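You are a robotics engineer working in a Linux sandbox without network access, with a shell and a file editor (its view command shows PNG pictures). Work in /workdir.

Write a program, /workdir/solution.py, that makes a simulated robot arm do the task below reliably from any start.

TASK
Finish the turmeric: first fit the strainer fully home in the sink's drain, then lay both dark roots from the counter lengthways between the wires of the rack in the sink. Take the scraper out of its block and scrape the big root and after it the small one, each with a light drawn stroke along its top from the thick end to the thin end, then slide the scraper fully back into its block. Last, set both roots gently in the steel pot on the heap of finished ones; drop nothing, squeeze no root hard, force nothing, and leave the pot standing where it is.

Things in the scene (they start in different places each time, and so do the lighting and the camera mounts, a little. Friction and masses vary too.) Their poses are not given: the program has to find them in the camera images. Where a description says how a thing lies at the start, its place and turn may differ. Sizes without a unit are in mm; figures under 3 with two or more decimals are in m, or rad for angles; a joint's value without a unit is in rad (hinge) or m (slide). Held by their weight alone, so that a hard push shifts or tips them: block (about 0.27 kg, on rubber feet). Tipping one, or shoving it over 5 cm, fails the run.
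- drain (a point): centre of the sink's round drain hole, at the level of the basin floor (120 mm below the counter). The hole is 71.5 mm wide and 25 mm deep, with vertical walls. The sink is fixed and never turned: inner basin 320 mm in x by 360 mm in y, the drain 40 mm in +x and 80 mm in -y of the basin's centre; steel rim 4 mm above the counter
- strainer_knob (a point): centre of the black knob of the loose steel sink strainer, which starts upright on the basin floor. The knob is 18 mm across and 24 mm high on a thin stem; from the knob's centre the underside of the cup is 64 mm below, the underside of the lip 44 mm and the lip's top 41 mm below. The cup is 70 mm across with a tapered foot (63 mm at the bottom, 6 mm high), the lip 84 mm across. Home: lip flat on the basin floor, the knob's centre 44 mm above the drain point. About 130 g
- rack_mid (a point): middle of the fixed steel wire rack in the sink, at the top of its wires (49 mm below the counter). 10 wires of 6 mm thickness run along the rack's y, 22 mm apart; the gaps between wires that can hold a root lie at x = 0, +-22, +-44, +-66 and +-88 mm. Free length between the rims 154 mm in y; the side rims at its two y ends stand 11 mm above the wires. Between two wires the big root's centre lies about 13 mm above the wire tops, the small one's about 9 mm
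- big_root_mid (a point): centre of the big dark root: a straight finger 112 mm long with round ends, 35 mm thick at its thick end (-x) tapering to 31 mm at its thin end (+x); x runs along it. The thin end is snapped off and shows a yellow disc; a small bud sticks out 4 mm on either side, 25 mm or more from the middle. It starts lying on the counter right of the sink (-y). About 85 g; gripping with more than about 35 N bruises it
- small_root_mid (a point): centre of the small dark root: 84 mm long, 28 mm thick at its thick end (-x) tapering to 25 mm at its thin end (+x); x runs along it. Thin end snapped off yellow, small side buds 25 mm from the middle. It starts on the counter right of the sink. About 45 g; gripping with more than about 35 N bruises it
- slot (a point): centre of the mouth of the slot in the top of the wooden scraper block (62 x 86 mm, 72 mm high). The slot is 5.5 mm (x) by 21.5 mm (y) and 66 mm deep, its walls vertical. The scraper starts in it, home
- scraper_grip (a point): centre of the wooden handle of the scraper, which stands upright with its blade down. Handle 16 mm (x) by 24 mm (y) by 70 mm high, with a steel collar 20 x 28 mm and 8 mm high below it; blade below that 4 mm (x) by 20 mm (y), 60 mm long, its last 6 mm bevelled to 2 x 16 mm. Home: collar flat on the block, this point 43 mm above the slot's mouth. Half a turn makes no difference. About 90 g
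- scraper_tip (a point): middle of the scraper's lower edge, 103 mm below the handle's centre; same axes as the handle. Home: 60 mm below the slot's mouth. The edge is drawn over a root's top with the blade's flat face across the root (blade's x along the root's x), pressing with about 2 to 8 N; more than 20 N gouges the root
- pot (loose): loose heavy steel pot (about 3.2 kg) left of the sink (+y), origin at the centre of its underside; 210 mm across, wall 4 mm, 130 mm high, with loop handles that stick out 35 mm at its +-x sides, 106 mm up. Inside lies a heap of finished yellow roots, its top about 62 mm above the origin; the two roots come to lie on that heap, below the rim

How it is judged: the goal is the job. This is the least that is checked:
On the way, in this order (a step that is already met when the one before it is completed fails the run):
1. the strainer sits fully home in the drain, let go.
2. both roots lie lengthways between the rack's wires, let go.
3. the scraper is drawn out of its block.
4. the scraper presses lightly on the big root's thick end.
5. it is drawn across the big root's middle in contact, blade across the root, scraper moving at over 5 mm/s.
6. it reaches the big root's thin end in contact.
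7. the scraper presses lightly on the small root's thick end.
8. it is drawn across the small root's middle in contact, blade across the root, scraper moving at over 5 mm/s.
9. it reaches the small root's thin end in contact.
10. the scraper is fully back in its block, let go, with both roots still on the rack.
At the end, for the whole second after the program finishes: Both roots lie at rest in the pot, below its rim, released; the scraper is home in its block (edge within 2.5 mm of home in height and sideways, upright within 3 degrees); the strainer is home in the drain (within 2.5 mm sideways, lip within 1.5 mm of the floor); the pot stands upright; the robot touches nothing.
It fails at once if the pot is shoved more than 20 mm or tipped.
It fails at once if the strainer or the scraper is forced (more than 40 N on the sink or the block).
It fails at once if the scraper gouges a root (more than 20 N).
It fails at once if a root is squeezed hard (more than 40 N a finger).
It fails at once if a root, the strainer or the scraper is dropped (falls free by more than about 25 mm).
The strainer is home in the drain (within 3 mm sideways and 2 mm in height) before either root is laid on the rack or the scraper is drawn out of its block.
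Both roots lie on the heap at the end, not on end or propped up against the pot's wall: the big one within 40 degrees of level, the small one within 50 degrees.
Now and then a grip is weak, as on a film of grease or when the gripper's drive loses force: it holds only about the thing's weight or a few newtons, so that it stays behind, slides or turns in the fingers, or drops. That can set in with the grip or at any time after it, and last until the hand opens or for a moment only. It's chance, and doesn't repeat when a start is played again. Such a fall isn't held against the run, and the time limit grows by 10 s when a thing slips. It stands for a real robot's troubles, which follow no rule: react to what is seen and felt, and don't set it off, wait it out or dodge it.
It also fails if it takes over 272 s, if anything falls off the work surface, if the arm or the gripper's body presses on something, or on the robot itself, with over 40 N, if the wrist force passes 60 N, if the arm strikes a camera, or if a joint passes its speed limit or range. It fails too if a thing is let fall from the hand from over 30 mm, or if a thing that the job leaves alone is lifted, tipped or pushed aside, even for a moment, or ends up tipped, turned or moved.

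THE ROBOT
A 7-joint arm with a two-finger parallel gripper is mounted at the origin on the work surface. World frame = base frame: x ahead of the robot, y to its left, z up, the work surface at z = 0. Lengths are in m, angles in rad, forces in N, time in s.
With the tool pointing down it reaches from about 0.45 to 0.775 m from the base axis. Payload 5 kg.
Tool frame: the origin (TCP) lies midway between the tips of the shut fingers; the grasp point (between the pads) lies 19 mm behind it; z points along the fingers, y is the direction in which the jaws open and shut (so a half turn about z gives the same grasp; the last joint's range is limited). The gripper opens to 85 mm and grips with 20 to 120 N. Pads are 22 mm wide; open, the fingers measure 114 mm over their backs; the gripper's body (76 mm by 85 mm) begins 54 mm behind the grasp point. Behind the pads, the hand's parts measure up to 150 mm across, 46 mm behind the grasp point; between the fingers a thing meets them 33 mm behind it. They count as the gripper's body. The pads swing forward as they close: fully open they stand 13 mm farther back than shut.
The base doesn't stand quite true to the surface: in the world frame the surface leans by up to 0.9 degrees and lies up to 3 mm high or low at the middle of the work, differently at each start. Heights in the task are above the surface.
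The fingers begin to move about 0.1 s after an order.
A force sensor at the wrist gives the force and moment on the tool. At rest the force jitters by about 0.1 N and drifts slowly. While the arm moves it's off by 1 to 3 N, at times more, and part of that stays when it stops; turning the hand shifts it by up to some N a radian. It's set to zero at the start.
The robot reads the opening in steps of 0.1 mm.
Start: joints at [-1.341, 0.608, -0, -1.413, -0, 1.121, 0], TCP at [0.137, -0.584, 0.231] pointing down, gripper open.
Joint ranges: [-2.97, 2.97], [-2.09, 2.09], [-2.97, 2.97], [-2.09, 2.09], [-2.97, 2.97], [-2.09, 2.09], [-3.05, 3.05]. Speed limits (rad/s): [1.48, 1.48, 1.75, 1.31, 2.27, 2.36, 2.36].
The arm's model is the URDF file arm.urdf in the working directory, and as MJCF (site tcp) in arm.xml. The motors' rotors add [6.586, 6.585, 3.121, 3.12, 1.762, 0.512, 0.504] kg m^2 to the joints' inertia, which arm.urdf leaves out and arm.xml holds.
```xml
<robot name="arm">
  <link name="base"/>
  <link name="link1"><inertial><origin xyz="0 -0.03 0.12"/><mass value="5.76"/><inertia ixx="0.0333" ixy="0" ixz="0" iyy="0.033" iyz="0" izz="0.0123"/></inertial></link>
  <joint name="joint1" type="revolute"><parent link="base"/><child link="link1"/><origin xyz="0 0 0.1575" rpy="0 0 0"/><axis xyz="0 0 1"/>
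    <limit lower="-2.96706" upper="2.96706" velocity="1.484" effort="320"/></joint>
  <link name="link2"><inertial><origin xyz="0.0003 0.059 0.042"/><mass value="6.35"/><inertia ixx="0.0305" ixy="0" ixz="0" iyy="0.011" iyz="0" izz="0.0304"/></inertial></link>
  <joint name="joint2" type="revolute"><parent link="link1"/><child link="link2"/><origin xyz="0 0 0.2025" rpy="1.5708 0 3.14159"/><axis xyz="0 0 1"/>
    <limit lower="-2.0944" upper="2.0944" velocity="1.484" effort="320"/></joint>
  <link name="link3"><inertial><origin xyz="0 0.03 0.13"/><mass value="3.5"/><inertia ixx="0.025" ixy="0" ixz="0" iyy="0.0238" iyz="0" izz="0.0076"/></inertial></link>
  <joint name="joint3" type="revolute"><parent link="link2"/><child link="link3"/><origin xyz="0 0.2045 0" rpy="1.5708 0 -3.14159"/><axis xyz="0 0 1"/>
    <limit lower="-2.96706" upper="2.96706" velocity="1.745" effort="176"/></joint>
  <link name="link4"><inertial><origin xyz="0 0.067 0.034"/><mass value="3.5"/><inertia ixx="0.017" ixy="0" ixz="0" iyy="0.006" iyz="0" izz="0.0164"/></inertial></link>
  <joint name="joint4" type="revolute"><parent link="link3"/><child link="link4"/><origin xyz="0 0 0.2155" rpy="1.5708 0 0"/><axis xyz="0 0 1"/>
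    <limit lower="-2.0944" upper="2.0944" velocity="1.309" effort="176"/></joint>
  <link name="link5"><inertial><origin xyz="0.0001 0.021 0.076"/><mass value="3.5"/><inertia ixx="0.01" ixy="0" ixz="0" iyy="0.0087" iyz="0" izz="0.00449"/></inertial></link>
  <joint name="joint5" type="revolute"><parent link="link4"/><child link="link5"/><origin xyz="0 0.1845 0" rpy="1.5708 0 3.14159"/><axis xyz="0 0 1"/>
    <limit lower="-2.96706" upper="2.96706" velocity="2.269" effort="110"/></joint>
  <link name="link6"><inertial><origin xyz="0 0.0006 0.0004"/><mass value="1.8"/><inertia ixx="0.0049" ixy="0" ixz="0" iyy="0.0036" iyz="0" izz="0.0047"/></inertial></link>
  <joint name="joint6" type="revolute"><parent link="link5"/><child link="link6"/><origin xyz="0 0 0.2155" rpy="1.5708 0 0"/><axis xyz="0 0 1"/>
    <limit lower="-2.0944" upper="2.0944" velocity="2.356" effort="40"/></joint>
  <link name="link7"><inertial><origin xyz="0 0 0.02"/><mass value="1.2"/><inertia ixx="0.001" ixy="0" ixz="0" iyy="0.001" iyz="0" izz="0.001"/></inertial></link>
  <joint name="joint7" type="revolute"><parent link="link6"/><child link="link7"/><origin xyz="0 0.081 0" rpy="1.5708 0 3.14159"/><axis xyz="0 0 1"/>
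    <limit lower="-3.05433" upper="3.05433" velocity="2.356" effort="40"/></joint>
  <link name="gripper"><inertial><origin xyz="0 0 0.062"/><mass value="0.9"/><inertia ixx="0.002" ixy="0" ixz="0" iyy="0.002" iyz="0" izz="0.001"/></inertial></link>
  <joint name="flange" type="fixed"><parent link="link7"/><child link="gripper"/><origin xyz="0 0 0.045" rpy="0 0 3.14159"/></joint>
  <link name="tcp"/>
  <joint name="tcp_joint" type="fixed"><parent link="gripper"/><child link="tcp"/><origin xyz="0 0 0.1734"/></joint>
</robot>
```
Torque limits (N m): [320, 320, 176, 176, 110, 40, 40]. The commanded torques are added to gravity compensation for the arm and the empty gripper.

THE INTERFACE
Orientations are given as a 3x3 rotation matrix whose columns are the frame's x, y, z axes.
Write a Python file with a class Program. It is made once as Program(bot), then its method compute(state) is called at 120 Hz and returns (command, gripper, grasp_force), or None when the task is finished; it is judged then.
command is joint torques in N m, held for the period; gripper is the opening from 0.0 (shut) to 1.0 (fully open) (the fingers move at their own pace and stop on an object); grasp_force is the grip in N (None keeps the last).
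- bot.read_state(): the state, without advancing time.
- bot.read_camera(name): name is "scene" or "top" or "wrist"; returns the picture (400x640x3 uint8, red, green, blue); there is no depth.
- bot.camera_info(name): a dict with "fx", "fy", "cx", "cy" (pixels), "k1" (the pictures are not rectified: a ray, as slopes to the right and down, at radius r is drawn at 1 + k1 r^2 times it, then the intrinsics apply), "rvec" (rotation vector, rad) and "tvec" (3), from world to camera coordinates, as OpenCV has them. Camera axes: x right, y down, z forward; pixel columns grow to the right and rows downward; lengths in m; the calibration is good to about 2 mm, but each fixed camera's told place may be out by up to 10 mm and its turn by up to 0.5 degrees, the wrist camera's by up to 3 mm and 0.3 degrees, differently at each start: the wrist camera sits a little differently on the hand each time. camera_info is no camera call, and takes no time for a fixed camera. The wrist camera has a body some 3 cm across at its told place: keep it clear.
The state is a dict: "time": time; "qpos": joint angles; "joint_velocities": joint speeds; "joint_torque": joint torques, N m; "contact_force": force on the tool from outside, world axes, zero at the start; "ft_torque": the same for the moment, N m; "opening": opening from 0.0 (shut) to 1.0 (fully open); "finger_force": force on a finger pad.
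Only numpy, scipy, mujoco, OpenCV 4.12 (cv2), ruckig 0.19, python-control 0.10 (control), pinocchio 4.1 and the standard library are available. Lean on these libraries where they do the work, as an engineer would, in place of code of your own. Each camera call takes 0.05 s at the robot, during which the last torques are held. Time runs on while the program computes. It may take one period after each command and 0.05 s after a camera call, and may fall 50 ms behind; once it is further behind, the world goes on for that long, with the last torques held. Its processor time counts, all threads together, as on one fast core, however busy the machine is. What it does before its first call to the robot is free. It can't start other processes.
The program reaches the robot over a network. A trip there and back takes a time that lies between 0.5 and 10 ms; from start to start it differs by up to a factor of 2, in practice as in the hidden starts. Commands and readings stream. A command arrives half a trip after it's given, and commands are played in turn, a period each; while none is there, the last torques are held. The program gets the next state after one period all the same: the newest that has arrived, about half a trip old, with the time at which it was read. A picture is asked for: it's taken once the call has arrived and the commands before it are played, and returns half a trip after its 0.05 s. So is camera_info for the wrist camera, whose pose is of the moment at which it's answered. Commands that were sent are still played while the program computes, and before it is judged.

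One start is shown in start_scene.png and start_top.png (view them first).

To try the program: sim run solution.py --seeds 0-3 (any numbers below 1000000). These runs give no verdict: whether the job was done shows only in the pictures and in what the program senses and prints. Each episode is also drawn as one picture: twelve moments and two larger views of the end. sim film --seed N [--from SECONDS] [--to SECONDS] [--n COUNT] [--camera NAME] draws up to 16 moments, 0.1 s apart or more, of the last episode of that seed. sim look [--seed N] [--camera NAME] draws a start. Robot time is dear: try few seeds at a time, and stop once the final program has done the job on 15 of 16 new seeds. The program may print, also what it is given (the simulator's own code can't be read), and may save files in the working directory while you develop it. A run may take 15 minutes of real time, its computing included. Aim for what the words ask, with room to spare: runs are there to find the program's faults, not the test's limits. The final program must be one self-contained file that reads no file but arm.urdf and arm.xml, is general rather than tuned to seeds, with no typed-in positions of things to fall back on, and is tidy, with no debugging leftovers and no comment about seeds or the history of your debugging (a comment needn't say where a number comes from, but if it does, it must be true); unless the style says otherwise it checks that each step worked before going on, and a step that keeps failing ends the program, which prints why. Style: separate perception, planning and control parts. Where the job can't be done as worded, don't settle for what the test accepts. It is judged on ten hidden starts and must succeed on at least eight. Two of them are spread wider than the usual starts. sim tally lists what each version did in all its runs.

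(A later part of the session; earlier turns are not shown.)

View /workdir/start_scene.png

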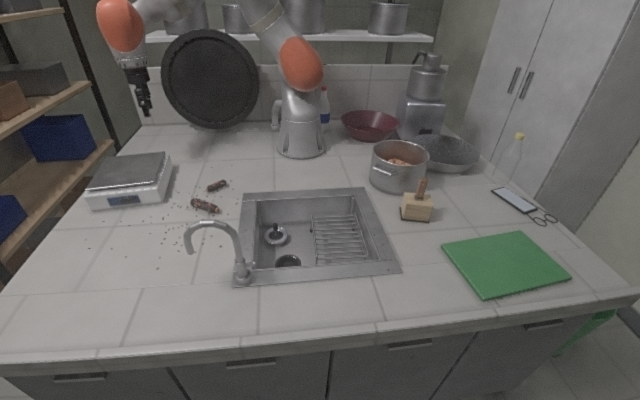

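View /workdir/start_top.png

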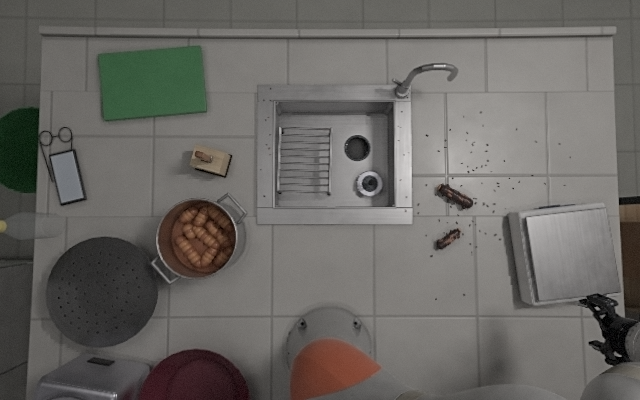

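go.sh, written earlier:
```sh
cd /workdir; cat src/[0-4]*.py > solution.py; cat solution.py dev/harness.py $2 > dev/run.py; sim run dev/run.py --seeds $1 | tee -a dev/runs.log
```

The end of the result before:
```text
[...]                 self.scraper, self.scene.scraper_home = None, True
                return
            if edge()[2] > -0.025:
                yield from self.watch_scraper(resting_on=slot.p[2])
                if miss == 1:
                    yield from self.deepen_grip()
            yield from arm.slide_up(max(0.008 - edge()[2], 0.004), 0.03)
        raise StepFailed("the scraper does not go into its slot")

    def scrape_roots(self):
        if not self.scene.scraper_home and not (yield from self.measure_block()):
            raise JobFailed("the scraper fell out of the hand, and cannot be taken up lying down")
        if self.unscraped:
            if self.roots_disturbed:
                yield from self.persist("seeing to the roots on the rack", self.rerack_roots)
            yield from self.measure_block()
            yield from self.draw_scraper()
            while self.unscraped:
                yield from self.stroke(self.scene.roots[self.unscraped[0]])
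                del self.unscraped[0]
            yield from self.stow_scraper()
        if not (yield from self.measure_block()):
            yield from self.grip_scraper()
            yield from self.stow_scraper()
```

```bash
cd /workdir; dev/py - <<'E'
from ed import *
sub(1,"                section(0.019, 0.010, 0.069","                section(0.019, 0.5 * half + 0.005, half + 0.038, tip - 0.066),\n                section(0.019, 0.010, 0.069")
sub(3,"self.hand.points(2 * root.radius + 0.012) + 0.01 * UP, *flanks, ends])","hand + 0.009 * UP, *flanks, ends])")
sub(3,"        ends = root.length / 2 * np.array([EX, -EX])\n","        ends = root.length / 2 * np.array([EX, -EX])\n        hand = self.hand.points(2 * root.radius + RELEASE_GAP)\n")
sub(3,"        yield from arm.release(0.012)\n        self.scene.roots","        yield from arm.release(RELEASE_GAP)\n        self.scene.roots")
sub(3,"LOOKING_OPENING = 0.06\n","LOOKING_OPENING = 0.06\nRELEASE_GAP = 0.009   # how far the fingers open to let a root go\n")
block(3,"        for swing, side in product(","            axes = pointing_down(heading(scene.pot)","        for swing, side in product(np.arange(-6, 7) * np.pi / 12, np.linspace(-0.045, 0.045, 13)):\n")
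sub(3,"abs(abs(side) - 0.026)","abs(abs(side) - 0.028)")
sub(3,"arm.touch(0.033, 0.03)","arm.touch(0.033, 0.022)")
sub(3,'"""With the scraper standing upright on its edge, take back what slid through the fingers."""','"""With the scraper upright on its edge, take back what slid through the fingers."""')
sub(3,"            return Pose(slot.apply((*offset, height + HANDLE_TO_EDGE)), slot.R) @ scraper.pose.inverse()","            upright = Pose(slot.apply((*offset, height + HANDLE_TO_EDGE)), slot.R)\n            return upright @ scraper.pose.inverse()")
sub(3,"            views = yield from self.hand.look_twice(scene.pot, heading(self.arm.target.R[:, 0]), 0.05)","            yaw = heading(self.arm.target.R[:, 0])\n            views = yield from self.hand.look_twice(scene.pot, yaw, 0.05)")
sub(3,"        return np.all(np.abs(error) < (0.002, 0.002, 0.004)) and scene.strainer.R[2, 2] > np.cos(0.1)","        level = scene.strainer.R[2, 2] > np.cos(0.1)\n        return level and np.all(np.abs(error) < (0.002, 0.002, 0.004))")
sub(1,"    score, yaw, middle = best_wires(middle - RACK_RIM * UP, yaw + np.linspace(-0.03, 0.03, 7), 0.068)","    fine = yaw + np.linspace(-0.03, 0.03, 7)\n    score, yaw, middle = best_wires(middle - RACK_RIM * UP, fine, 0.068)")
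E
dev/py - <<'E'
from lib import *
import types
arm=Arm({'qpos':np.array([0,.7,0,-1.5,0,.94,-1.5])})
j=Job.__new__(Job);j.arm=arm;s=j.scene=Scene();j.hand=Hand(arm,types.SimpleNamespace(mount=Pose(np.array([.075,-.008,-.144]),None)),s)
s.drain=np.array([.61,-.08,-.12]);s.slot=Pose(np.array([.64,.28,.072]),np.eye(3))
def run(g):
    try:
        while 1:next(g)
    except StopIteration as e:return e.value
g=np.random.default_rng(0)
for pot in ([.38,.4,.13],[.25,.33,.13],[.5,.56,.13]):
    s.pot=np.array(pot);s.roots={};t=time.time();print(run(j.heap_seat(BIG_ROOT)).p-s.pot,time.time()-t);bad=[]
    for k in range(30):
        c=np.r_[g.uniform(-.018,.018,2),-.055];a=g.uniform(0,3.14);s.roots={'big root':BIG_ROOT.at(s.pot+c,direction(a))}
        try:run(j.heap_seat(SMALL_ROOT))
        except StepFailed:bad.append(round(abs(c@direction(a+np.pi/2))*1e3))
    print(pot,bad)
E
bash dev/go.sh 522 dev/i_slide.py;  grep -A26 "INJECT [ws]" dev/data/4061.txt | cut -c1-150
```

```text
[-0.0217  0.0207 -0.0575] 0.12952446937561035
[0.38, 0.4, 0.13] [0, 1, 1, 3, 3]
[-0.0117  0.0276 -0.0575] 0.12482500076293945
[0.25, 0.33, 0.13] [16, 19, 12, 2, 9, 3, 15, 2, 16, 10, 15, 3, 0, 0, 13, 17, 23]
[-0.0224  0.02   -0.0575] 0.11775493621826172
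[0.5, 0.56, 0.13] [3, 1, 0]
seed 522: ran (183.99 s, 0.87 s of it while the program computed)
  peaks (forces smoothed over 0.04 s; joint_speed as a share of its limit): {'wrist_N': 7.81, 'joint_speed': 0.76}
  printed:
    [0.0 v-1] id 4061
    [101.1 v33] INJECT slid, slot misplaced
    [143.4 v55] Setback in setting the roots in the pot: the big root slid in the fingers.
    [182.4 v69] Done: the strainer and the scraper are home and both scraped roots are in the pot.
seed 522 drawn, picture: /workdir/pics/film_36_522.png
1 run
[101.1 v33] >>> INJECT slid, slot misplaced
[101.4 v34] scraper True [0.0009 0.     0.0216] edge [-0.0013  0.      0.1246] slip 0.0336 [0.314 0.564] None
[104.1 v34] slide_down None moved [ 0.      0.     -0.0202] Fz -0.4..4.8 Fxy 0.6 ff 59.7 open 0.0140
[104.4 v35] scraper True [0.0009 0.     0.0216] edge [-0.0013  0.      0.1246] slip 0.0336 [0.312 0.564] None
[104.7 v36] scraper True [0.0001 0.     0.0234] edge [-0.0005  0.      0.1264] slip 0.0354 [0.313 0.565] 0.07714319381243101
[105.2 v36] slide_up None moved [0.    0.    0.009] Fz -0.8..7.1 Fxy 0.8 ff 59.9 open 0.0140
[106.7 v36] slide_down None moved [ 0.      0.     -0.0091] Fz -0.4..4.6 Fxy 0.9 ff 59.8 open 0.0140
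[107.0 v37] scraper True [0.0001 0.     0.0234] edge [-0.0005  0.      0.1264] slip 0.0354 [0.313 0.564] None
[107.3 v38] scraper True [0.0003 0.     0.0233] edge [-0.0002  0.      0.1263] slip 0.0353 [0.312 0.564] 0.07714319381243101
[109.1 v38] touch False moved [ 0.      0.     -0.0323] Fz 0.3..1.7 Fxy 1.2 ff 0.0 open 0.0180
[109.4 v38] grip None moved [0. 0. 0.] Fz 0.7..2.3 Fxy 0.4 ff 58.7 open 0.0153
[109.8 v39] scraper True [ 0.001   0.     -0.0088] edge [0.0006 0.     0.0942] slip 0.0032 [0.362 0.69 ] 0.07714319381243101
[110.2 v39] slide_up None moved [0.     0.     0.0093] Fz -1.2..3.1 Fxy 0.7 ff 58.4 open 0.0154
[111.8 v39] slide_down None moved [ 0.      0.     -0.0099] Fz -0.2..3.9 Fxy 0.7 ff 32.1 open 0.0156
[112.1 v40] scraper True [ 0.001   0.     -0.0088] edge [0.0006 0.     0.0942] slip 0.0032 [0.364 0.694] None
[112.5 v41] scraper True [ 0.001   0.     -0.0097] edge [0.0004 0.     0.0933] slip 0.0023 [0.364 0.694] 0.07714319381243101
[112.9 v41] slide_up None moved [0.    0.    0.009] Fz -0.8..3.6 Fxy 0.5 ff 31.9 open 0.0156
[114.6 v41] slide_down None moved [ 0.      0.     -0.0099] Fz -0.4..3.8 Fxy 0.7 ff 31.9 open 0.0156
[114.9 v42] scraper True [ 0.001   0.     -0.0097] edge [0.0004 0.     0.0933] slip 0.0023 [0.366 0.699] None
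[115.2 v43] scraper True [ 0.0009  0.     -0.0106] edge [0.0005 0.     0.0924] slip 0.0015 [0.366 0.699] 0.07714319381243101
[115.7 v43] slide_up None moved [0.    0.    0.009] Fz -1.0..3.0 Fxy 0.8 ff 31.8 open 0.0156
[117.4 v43] slide_down None moved [ 0.      0.     -0.0097] Fz -0.2..3.9 Fxy 0.5 ff 31.9 open 0.0156
[117.7 v44] scraper True [ 0.0009  0.     -0.0106] edge [0.0005 0.     0.0924] slip 0.0015 [0.367 0.702] None
[118.0 v45] scraper True [ 0.001   0.     -0.0113] edge [0.0005 0.     0.0917] slip 0.0009 [0.367 0.702] 0.07714319381243101
[118.5 v45] slide_up None moved [0.    0.    0.009] Fz -0.6..3.4 Fxy 0.7 ff 31.9 open 0.0156
[120.2 v45] slide_down None moved [ 0.      0.     -0.0099] Fz -0.4..4.1 Fxy 0.7 ff 31.9 open 0.0156
[120.5 v46] scraper True [ 0.001   0.     -0.0113] edge [0.0005 0.     0.0917] slip 0.0009 [0.369 0.707] None
```

```bash
cd /workdir; dev/py - <<'E'
from ed import *
sub(3,'''    def other_roots(self, name):
        return [root for root in self.roots.values() if root.name != name]''','''    def other_roots(self, *names):
        return [root for root in self.roots.values() if root.name not in names]''')
sub(3,"without=None","without=()");sub(3,"self.other_roots(without)","self.other_roots(*without)")
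sub(3,"but for one root.","but for the named roots.")
sub(3,"0 with room to spare, over 10 in collision","0 with room to spare, over 14 in collision")
sub(3,"lowest_for_fingers(self, point, without)","lowest_for_fingers(self, point, held_name)");sub(3,"0.0, without)[0]","0.0, [held_name])[0]")
sub(3,"crowding(points, root.name)","crowding(points, [root.name])");sub(3,"without=name)","without=[name])")
sub(3,'''                options.append((cost + scene.crowding(pose.apply(body), root.name), pose))
''','''                points = pose.apply(body)
                low = points[points[:, 2] < middle[2] + 0.035]
                room = level_distance(low[:, None], other.spine()).min() - other.radius
                cost += 400 * max(0, 0.008 - room) + 2 * scene.crowding(points, scene.roots)
                options.append((cost, pose))
''')
sub(3,"        ends = root.length / 2 * np.array([EX, -EX])\n","        ends = root.length / 2 * np.array([EX, -EX])\n        other, = scene.other_roots(root.name)\n")
E
dev/py - <<'E'
from lib import *
import types
arm=Arm({'qpos':np.array([0,.7,0,-1.5,0,.94,-1.5])})
j=Job.__new__(Job);j.arm=arm;s=j.scene=Scene();j.hand=Hand(arm,types.SimpleNamespace(mount=Pose(np.array([.075,-.008,-.144]),None)),s)
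s.drain=np.array([.61,-.08,-.12]);s.slot=Pose(np.array([.64,.28,.072]),np.eye(3))
def run(g):
    try:
        while 1:next(g)
    except StopIteration as e:return e.value
g=np.random.default_rng(0)
for pot in ([.38,.4,.13],[.25,.33,.13],[.5,.56,.13]):
    s.pot=np.array(pot);bad=[];rm=[]
    for k in range(30):
        c=np.r_[g.uniform(-.018,.018,2),-.055];a=g.uniform(0,3.14);B=BIG_ROOT.at(s.pot+c,direction(a));s.roots={'big root':B}
        try:p=run(j.heap_seat(SMALL_ROOT));rm.append(level_distance(SMALL_ROOT.at(p.p,p.R[:,0]).spine()[:,None],B.spine()).min())
        except StepFailed:bad.append(round(abs(c@direction(a+np.pi/2))*1e3))
    print(pot,bad,min(rm))
E
cat src/[0-4]*.py > solution.py; awk 'length>100' solution.py; for w in $(grep -oP "^\s*def \K\w+|^[A-Z_]+(?= =)" solution.py | sort -u); do [ $(grep -c "\b$w\b" solution.py) -lt 2 ] && echo unused $w; done; cat src/1_perc.py | sed -n 60,135p; sed -n 255,320p src/1_perc.py; tail -22 solution.py
bash dev/go.sh 1000-1007
```

```text
[0.38, 0.4, 0.13] [] 0.0007349757900140898
[0.25, 0.33, 0.13] [] 0.0008006292231106845
[0.5, 0.56, 0.13] [] 0.0017418042141985378
unused __matmul__
unused compute
    def yellow(self):
        return self._chroma(1, 2) * (self._sum > 70)

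    @cached_property
    def warm(self):
        """1 on roots, wood and the pot's inside, 0 on steel, tiles and shadows."""
        return np.clip((self.red - 0.008) / 0.024, 0, 1)

    @cached_property
    def swarthy(self):
        """1 on a root seen from afar on the counter, even if glare washes its colour out."""
        ground = cv2.morphologyEx(self.shade, cv2.MORPH_CLOSE, np.ones((25, 25), np.uint8))
        dark = np.clip((ground - self.shade - 0.1) / 0.2, 0, 1)
        tinted = np.clip((self.red - 0.003) / 0.014, 0, 1)
        return dark * tinted

    @cached_property
    def dull(self):
        """1 on a dark root, 0 on the yellow inside of the pot."""
        stained = self.yellow[self.red > 0.06]
        heap = np.float32(max(np.median(stained) if stained.size else 0, 0.03))
        dull = np.clip((0.8 - self.yellow / heap) / 0.24, 0, 1)
        speck = cv2.getStructuringElement(cv2.MORPH_ELLIPSE, (19, 19))
        return cv2.morphologyEx(dull, cv2.MORPH_CLOSE, speck)

    @cached_property
    def wood(self):
        """1 on the block and the scraper's handle, 0 on the counter and dark roots."""
        return self.warm * np.clip((self.yellow - 0.01) / 0.02, 0, 1)

    @cached_property
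    def handle(self):
        """1 on the scraper's handle, which is redder than the block."""
        return self.wood * np.clip((self.red - self.yellow - 0.008) / 0.02, 0, 1)

    @cached_property
    def clear(self):
        """1 where the picture shows the scene, 0 on the hand and on the border."""
        mask = np.zeros(self.image.shape[:2], np.uint8)
        mask[3:-3, 3:-3] = 1
        if self.tool is not None:
            for part in hand_parts(self.opening):
                corners = np.int32(np.round(self.project(self.tool.apply(part))))
                cv2.fillConvexPoly(mask, cv2.convexHull(corners), 0)
        return np.float32(cv2.erode(mask, np.ones((7, 7), np.uint8)))

    def at(self, channel, points):
        return sample(getattr(self, channel), self.project(points))


def hand_parts(opening):
    """Corners of convex pieces that cover the gripper, in the tool frame; pads first."""
    half = opening / 2
    tip = -0.013 * (opening / FULL_OPENING) ** 2.7

    def section(depth, inner, outer, z):
        return np.array(list(product((-depth, depth), (inner, outer), (z,))))

    sections = [section(0.011, half, half + 0.008, tip),
                section(0.012, half, half + 0.015, tip - 0.036),
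                section(0.019, half, half + 0.033, tip - 0.048),
                section(0.019, 0.5 * half + 0.005, half + 0.038, tip - 0.066),
                section(0.019, 0.010, 0.069, tip - 0.092)]
    finger = [np.vstack(pair) for pair in zip(sections, sections[1:])]
    body = np.vstack([section(0.008, -0.043, 0.043, -0.073), section(0.038, -0.043, 0.043, -0.105)])
    return [part * (1, side, 1) for part in finger for side in (-1, 1)] + [body]


# ---- Fitting outlines to edges ----

@dataclass
class Outline:
    """Pixels on a predicted edge, its outward normals, and what kind of edge it is."""
    view: View
    kind: str
    uv: np.ndarray


def fit_strainer(views, guess):
    """Pose of the top of the strainer's lip."""
    x, quality = fit_outlines(
        lambda x: [line for view in views for line in strainer_outlines(view, leaning(x))],
        np.r_[guess, 0, 0], [0.01, 0.01, 0.01, 0.1, 0.1], (12, 6, 3, 2))
    if quality < 0.35:
        raise StepFailed("the strainer is not to be seen standing where it was expected")
    return leaning(x)


def spot_strainer(view, drain, height=CUP_DEPTH):
    middle = drain - DRAIN_IN_BASIN * (1, 1, 0) + (height + LIP_THICKNESS) * UP
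    return find_rings(view, middle, 0.18, STRAINER_RINGS, 0.002)


def locate_strainer(views, drain):
    """Pose of the lip of the strainer, which may stand in the drain or on the floor."""
    try:
        lip = fit_strainer(views, spot_strainer(views[0], drain, 0.0))
    except StepFailed:
        lip = fit_strainer(views, spot_strainer(views[0], drain))
    # A slight lean is within the noise of the fit.
    return Pose(lip.p, np.eye(3)) if lip.R[2, 2] > np.cos(0.1) else lip


def calibrate_on_sink(views, mount, rough_drain):
    """Fit the drain, the strainer and the wrist camera's mount to views from several sides."""
    drain = find_rings(views[0], rough_drain, 0.09, DRAIN_RINGS, 0.002)
    lip = spot_strainer(views[0], drain)

    def unpack(x):
        lean = turn([x[6], x[7], 0])
        fitted = Pose(mount.p + (x[8], x[9], 0), turn(x[10:]) @ mount.R)
        return Pose(x[:3], lean), Pose(x[3:6], lean), fitted

    def model(x):
        flange, strainer, fitted = unpack(x)
        lines = []
        for view in views:
            camera = view.tool @ fitted
            lines.append(circle_outline(view, "dark", flange, FLANGE_RADIUS, camera))
            lines += strainer_outlines(view, strainer, camera)
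        return lines

    spread = [0.01] * 6 + [0.01] * 2 + [0.003] * 2 + [0.005] * 3
    # The strainer's edges are unmistakable, so they go first; the flange has a twin in the hole.
    x, _ = fit_outlines(lambda x: [l for i, l in enumerate(model(x)) if i % 3],
                        np.r_[drain, lip, np.zeros(7)], spread, (12, 4))
    views[0].camera = views[0].tool @ unpack(x)[2]
    floor = np.r_[drain[:2], x[5] - CUP_DEPTH - LIP_THICKNESS]
    x[:3] = find_rings(views[0], floor, 0.066, DRAIN_RINGS, 0.0015)
    x, quality = fit_outlines(model, x, spread, (4, 2))
    if quality < 0.6:
        raise StepFailed("the drain and the strainer were not recognised")
    return unpack(x)


# ---- Rack ----

def locate_rack(views, basin):
    """Pose of the rack's middle at the wire tops: a comb of wires between two rims."""
    step = 0.001

    def best_comb(centre, yaw, across, half, offsets):
                del self.unscraped[0]
            yield from self.stow_scraper()
        if not (yield from self.measure_block()):
            yield from self.grip_scraper()
            yield from self.stow_scraper()


class Program:
    def __init__(self, bot):
        self.arm = Arm(bot.read_state())
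        self.steps = Job(bot, self.arm).run()

    def compute(self, state):
        self.arm.sense(state)
        try:
            next(self.steps)
        except StopIteration:
            return None
        except JobFailed as failure:
            print(f"Stopped: {failure}")
            return None
        return self.arm.command()
seed 1000: ran (160.75 s, 0.78 s of it while the program computed)
  peaks (forces smoothed over 0.04 s; joint_speed as a share of its limit): {'wrist_N': 7.32, 'joint_speed': 0.76}
  printed:
    [0.0 v-1] id 2503
    [119.9 v43] Setback in setting the roots in the pot: the big root slid in the fingers.
    [159.2 v57] Done: the strainer and the scraper are home and both scraped roots are in the pot.
seed 1001: ran (154.47 s, 0.82 s of it while the program computed)
  peaks (forces smoothed over 0.04 s; joint_speed as a share of its limit): {'wrist_N': 7.61, 'joint_speed': 0.76}
  printed:
    [0.0 v-1] id 8765
    [50.6 v20] Setback in laying the roots on the rack: it slipped out of the fingers.
    [152.9 v56] Done: the strainer and the scraper are home and both scraped roots are in the pot.
seed 1002: ran (147.49 s, 0.91 s of it while the program computed)
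  peaks (forces smoothed over 0.04 s; joint_speed as a share of its limit): {'wrist_N': 7.94, 'joint_speed': 0.7}
  printed:
    [0.0 v-1] id 3768
    [145.9 v53] Done: the strainer and the scraper are home and both scraped roots are in the pot.
seed 1003: ran (153.27 s, 0.88 s of it while the program computed)
  peaks (forces smoothed over 0.04 s; joint_speed as a share of its limit): {'wrist_N': 7.79, 'joint_speed': 0.7}
  printed:
    [0.0 v-1] id 2258
    [14.2 v5] Setback in seating the strainer: it slid in the fingers.
    [151.7 v56] Done: the strainer and the scraper are home and both scraped roots are in the pot.
seed 1004: ran (146.32 s, 0.82 s of it while the program computed)
  peaks (forces smoothed over 0.04 s; joint_speed as a share of its limit): {'wrist_N': 7.97, 'joint_speed': 0.7}
  printed:
    [0.0 v-1] id 673
    [144.7 v53] Done: the strainer and the scraper are home and both scraped roots are in the pot.
seed 1005: ran (145.84 s, 0.66 s of it while the program computed)
  peaks (forces smoothed over 0.04 s; joint_speed as a share of its limit): {'wrist_N': 8.29, 'joint_speed': 0.7}
  printed:
    [0.0 v-1] id 9437
    [144.3 v53] Done: the strainer and the scraper are home and both scraped roots are in the pot.
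seed 1006: ran (158.65 s, 0.8 s of it while the program computed)
  peaks (forces smoothed over 0.04 s; joint_speed as a share of its limit): {'wrist_N': 8.65, 'joint_speed': 0.7}
  printed:
    [0.0 v-1] id 9113
    [50.3 v20] Setback in laying the roots on the rack: it slipped out of the fingers.
    [57.1 v23] Setback in laying the roots on the rack: it slipped out of the fingers.
    [157.1 v59] Done: the strainer and the scraper are home and both scraped roots are in the pot.
seed 1007: ran (181.82 s, 0.94 s of it while the program computed)
  peaks (forces smoothed over 0.04 s; joint_speed as a share of its limit): {'wrist_N': 8.38, 'joint_speed': 0.76}
  printed:
    [0.0 v-1] id 7331
    [78.9 v31] Setback in scraping the roots: the scraper lost touch with the big root.
    [180.3 v65] Done: the strainer and the scraper are home and both scraped roots are in the pot.
seed 1000 drawn, picture: /workdir/pics/film_44_1000.png
seed 1001 drawn, picture: /workdir/pics/film_44_1001.png
seed 1002 drawn, picture: /workdir/pics/film_44_1002.png
seed 1003 drawn, picture: /workdir/pics/film_44_1003.png
seed 1004 drawn, picture: /workdir/pics/film_44_1004.png
seed 1005 drawn, picture: /workdir/pics/film_44_1005.png
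seed 1006 drawn, picture: /workdir/pics/film_44_1006.png
seed 1007 drawn, picture: /workdir/pics/film_44_1007.png
8 run
```

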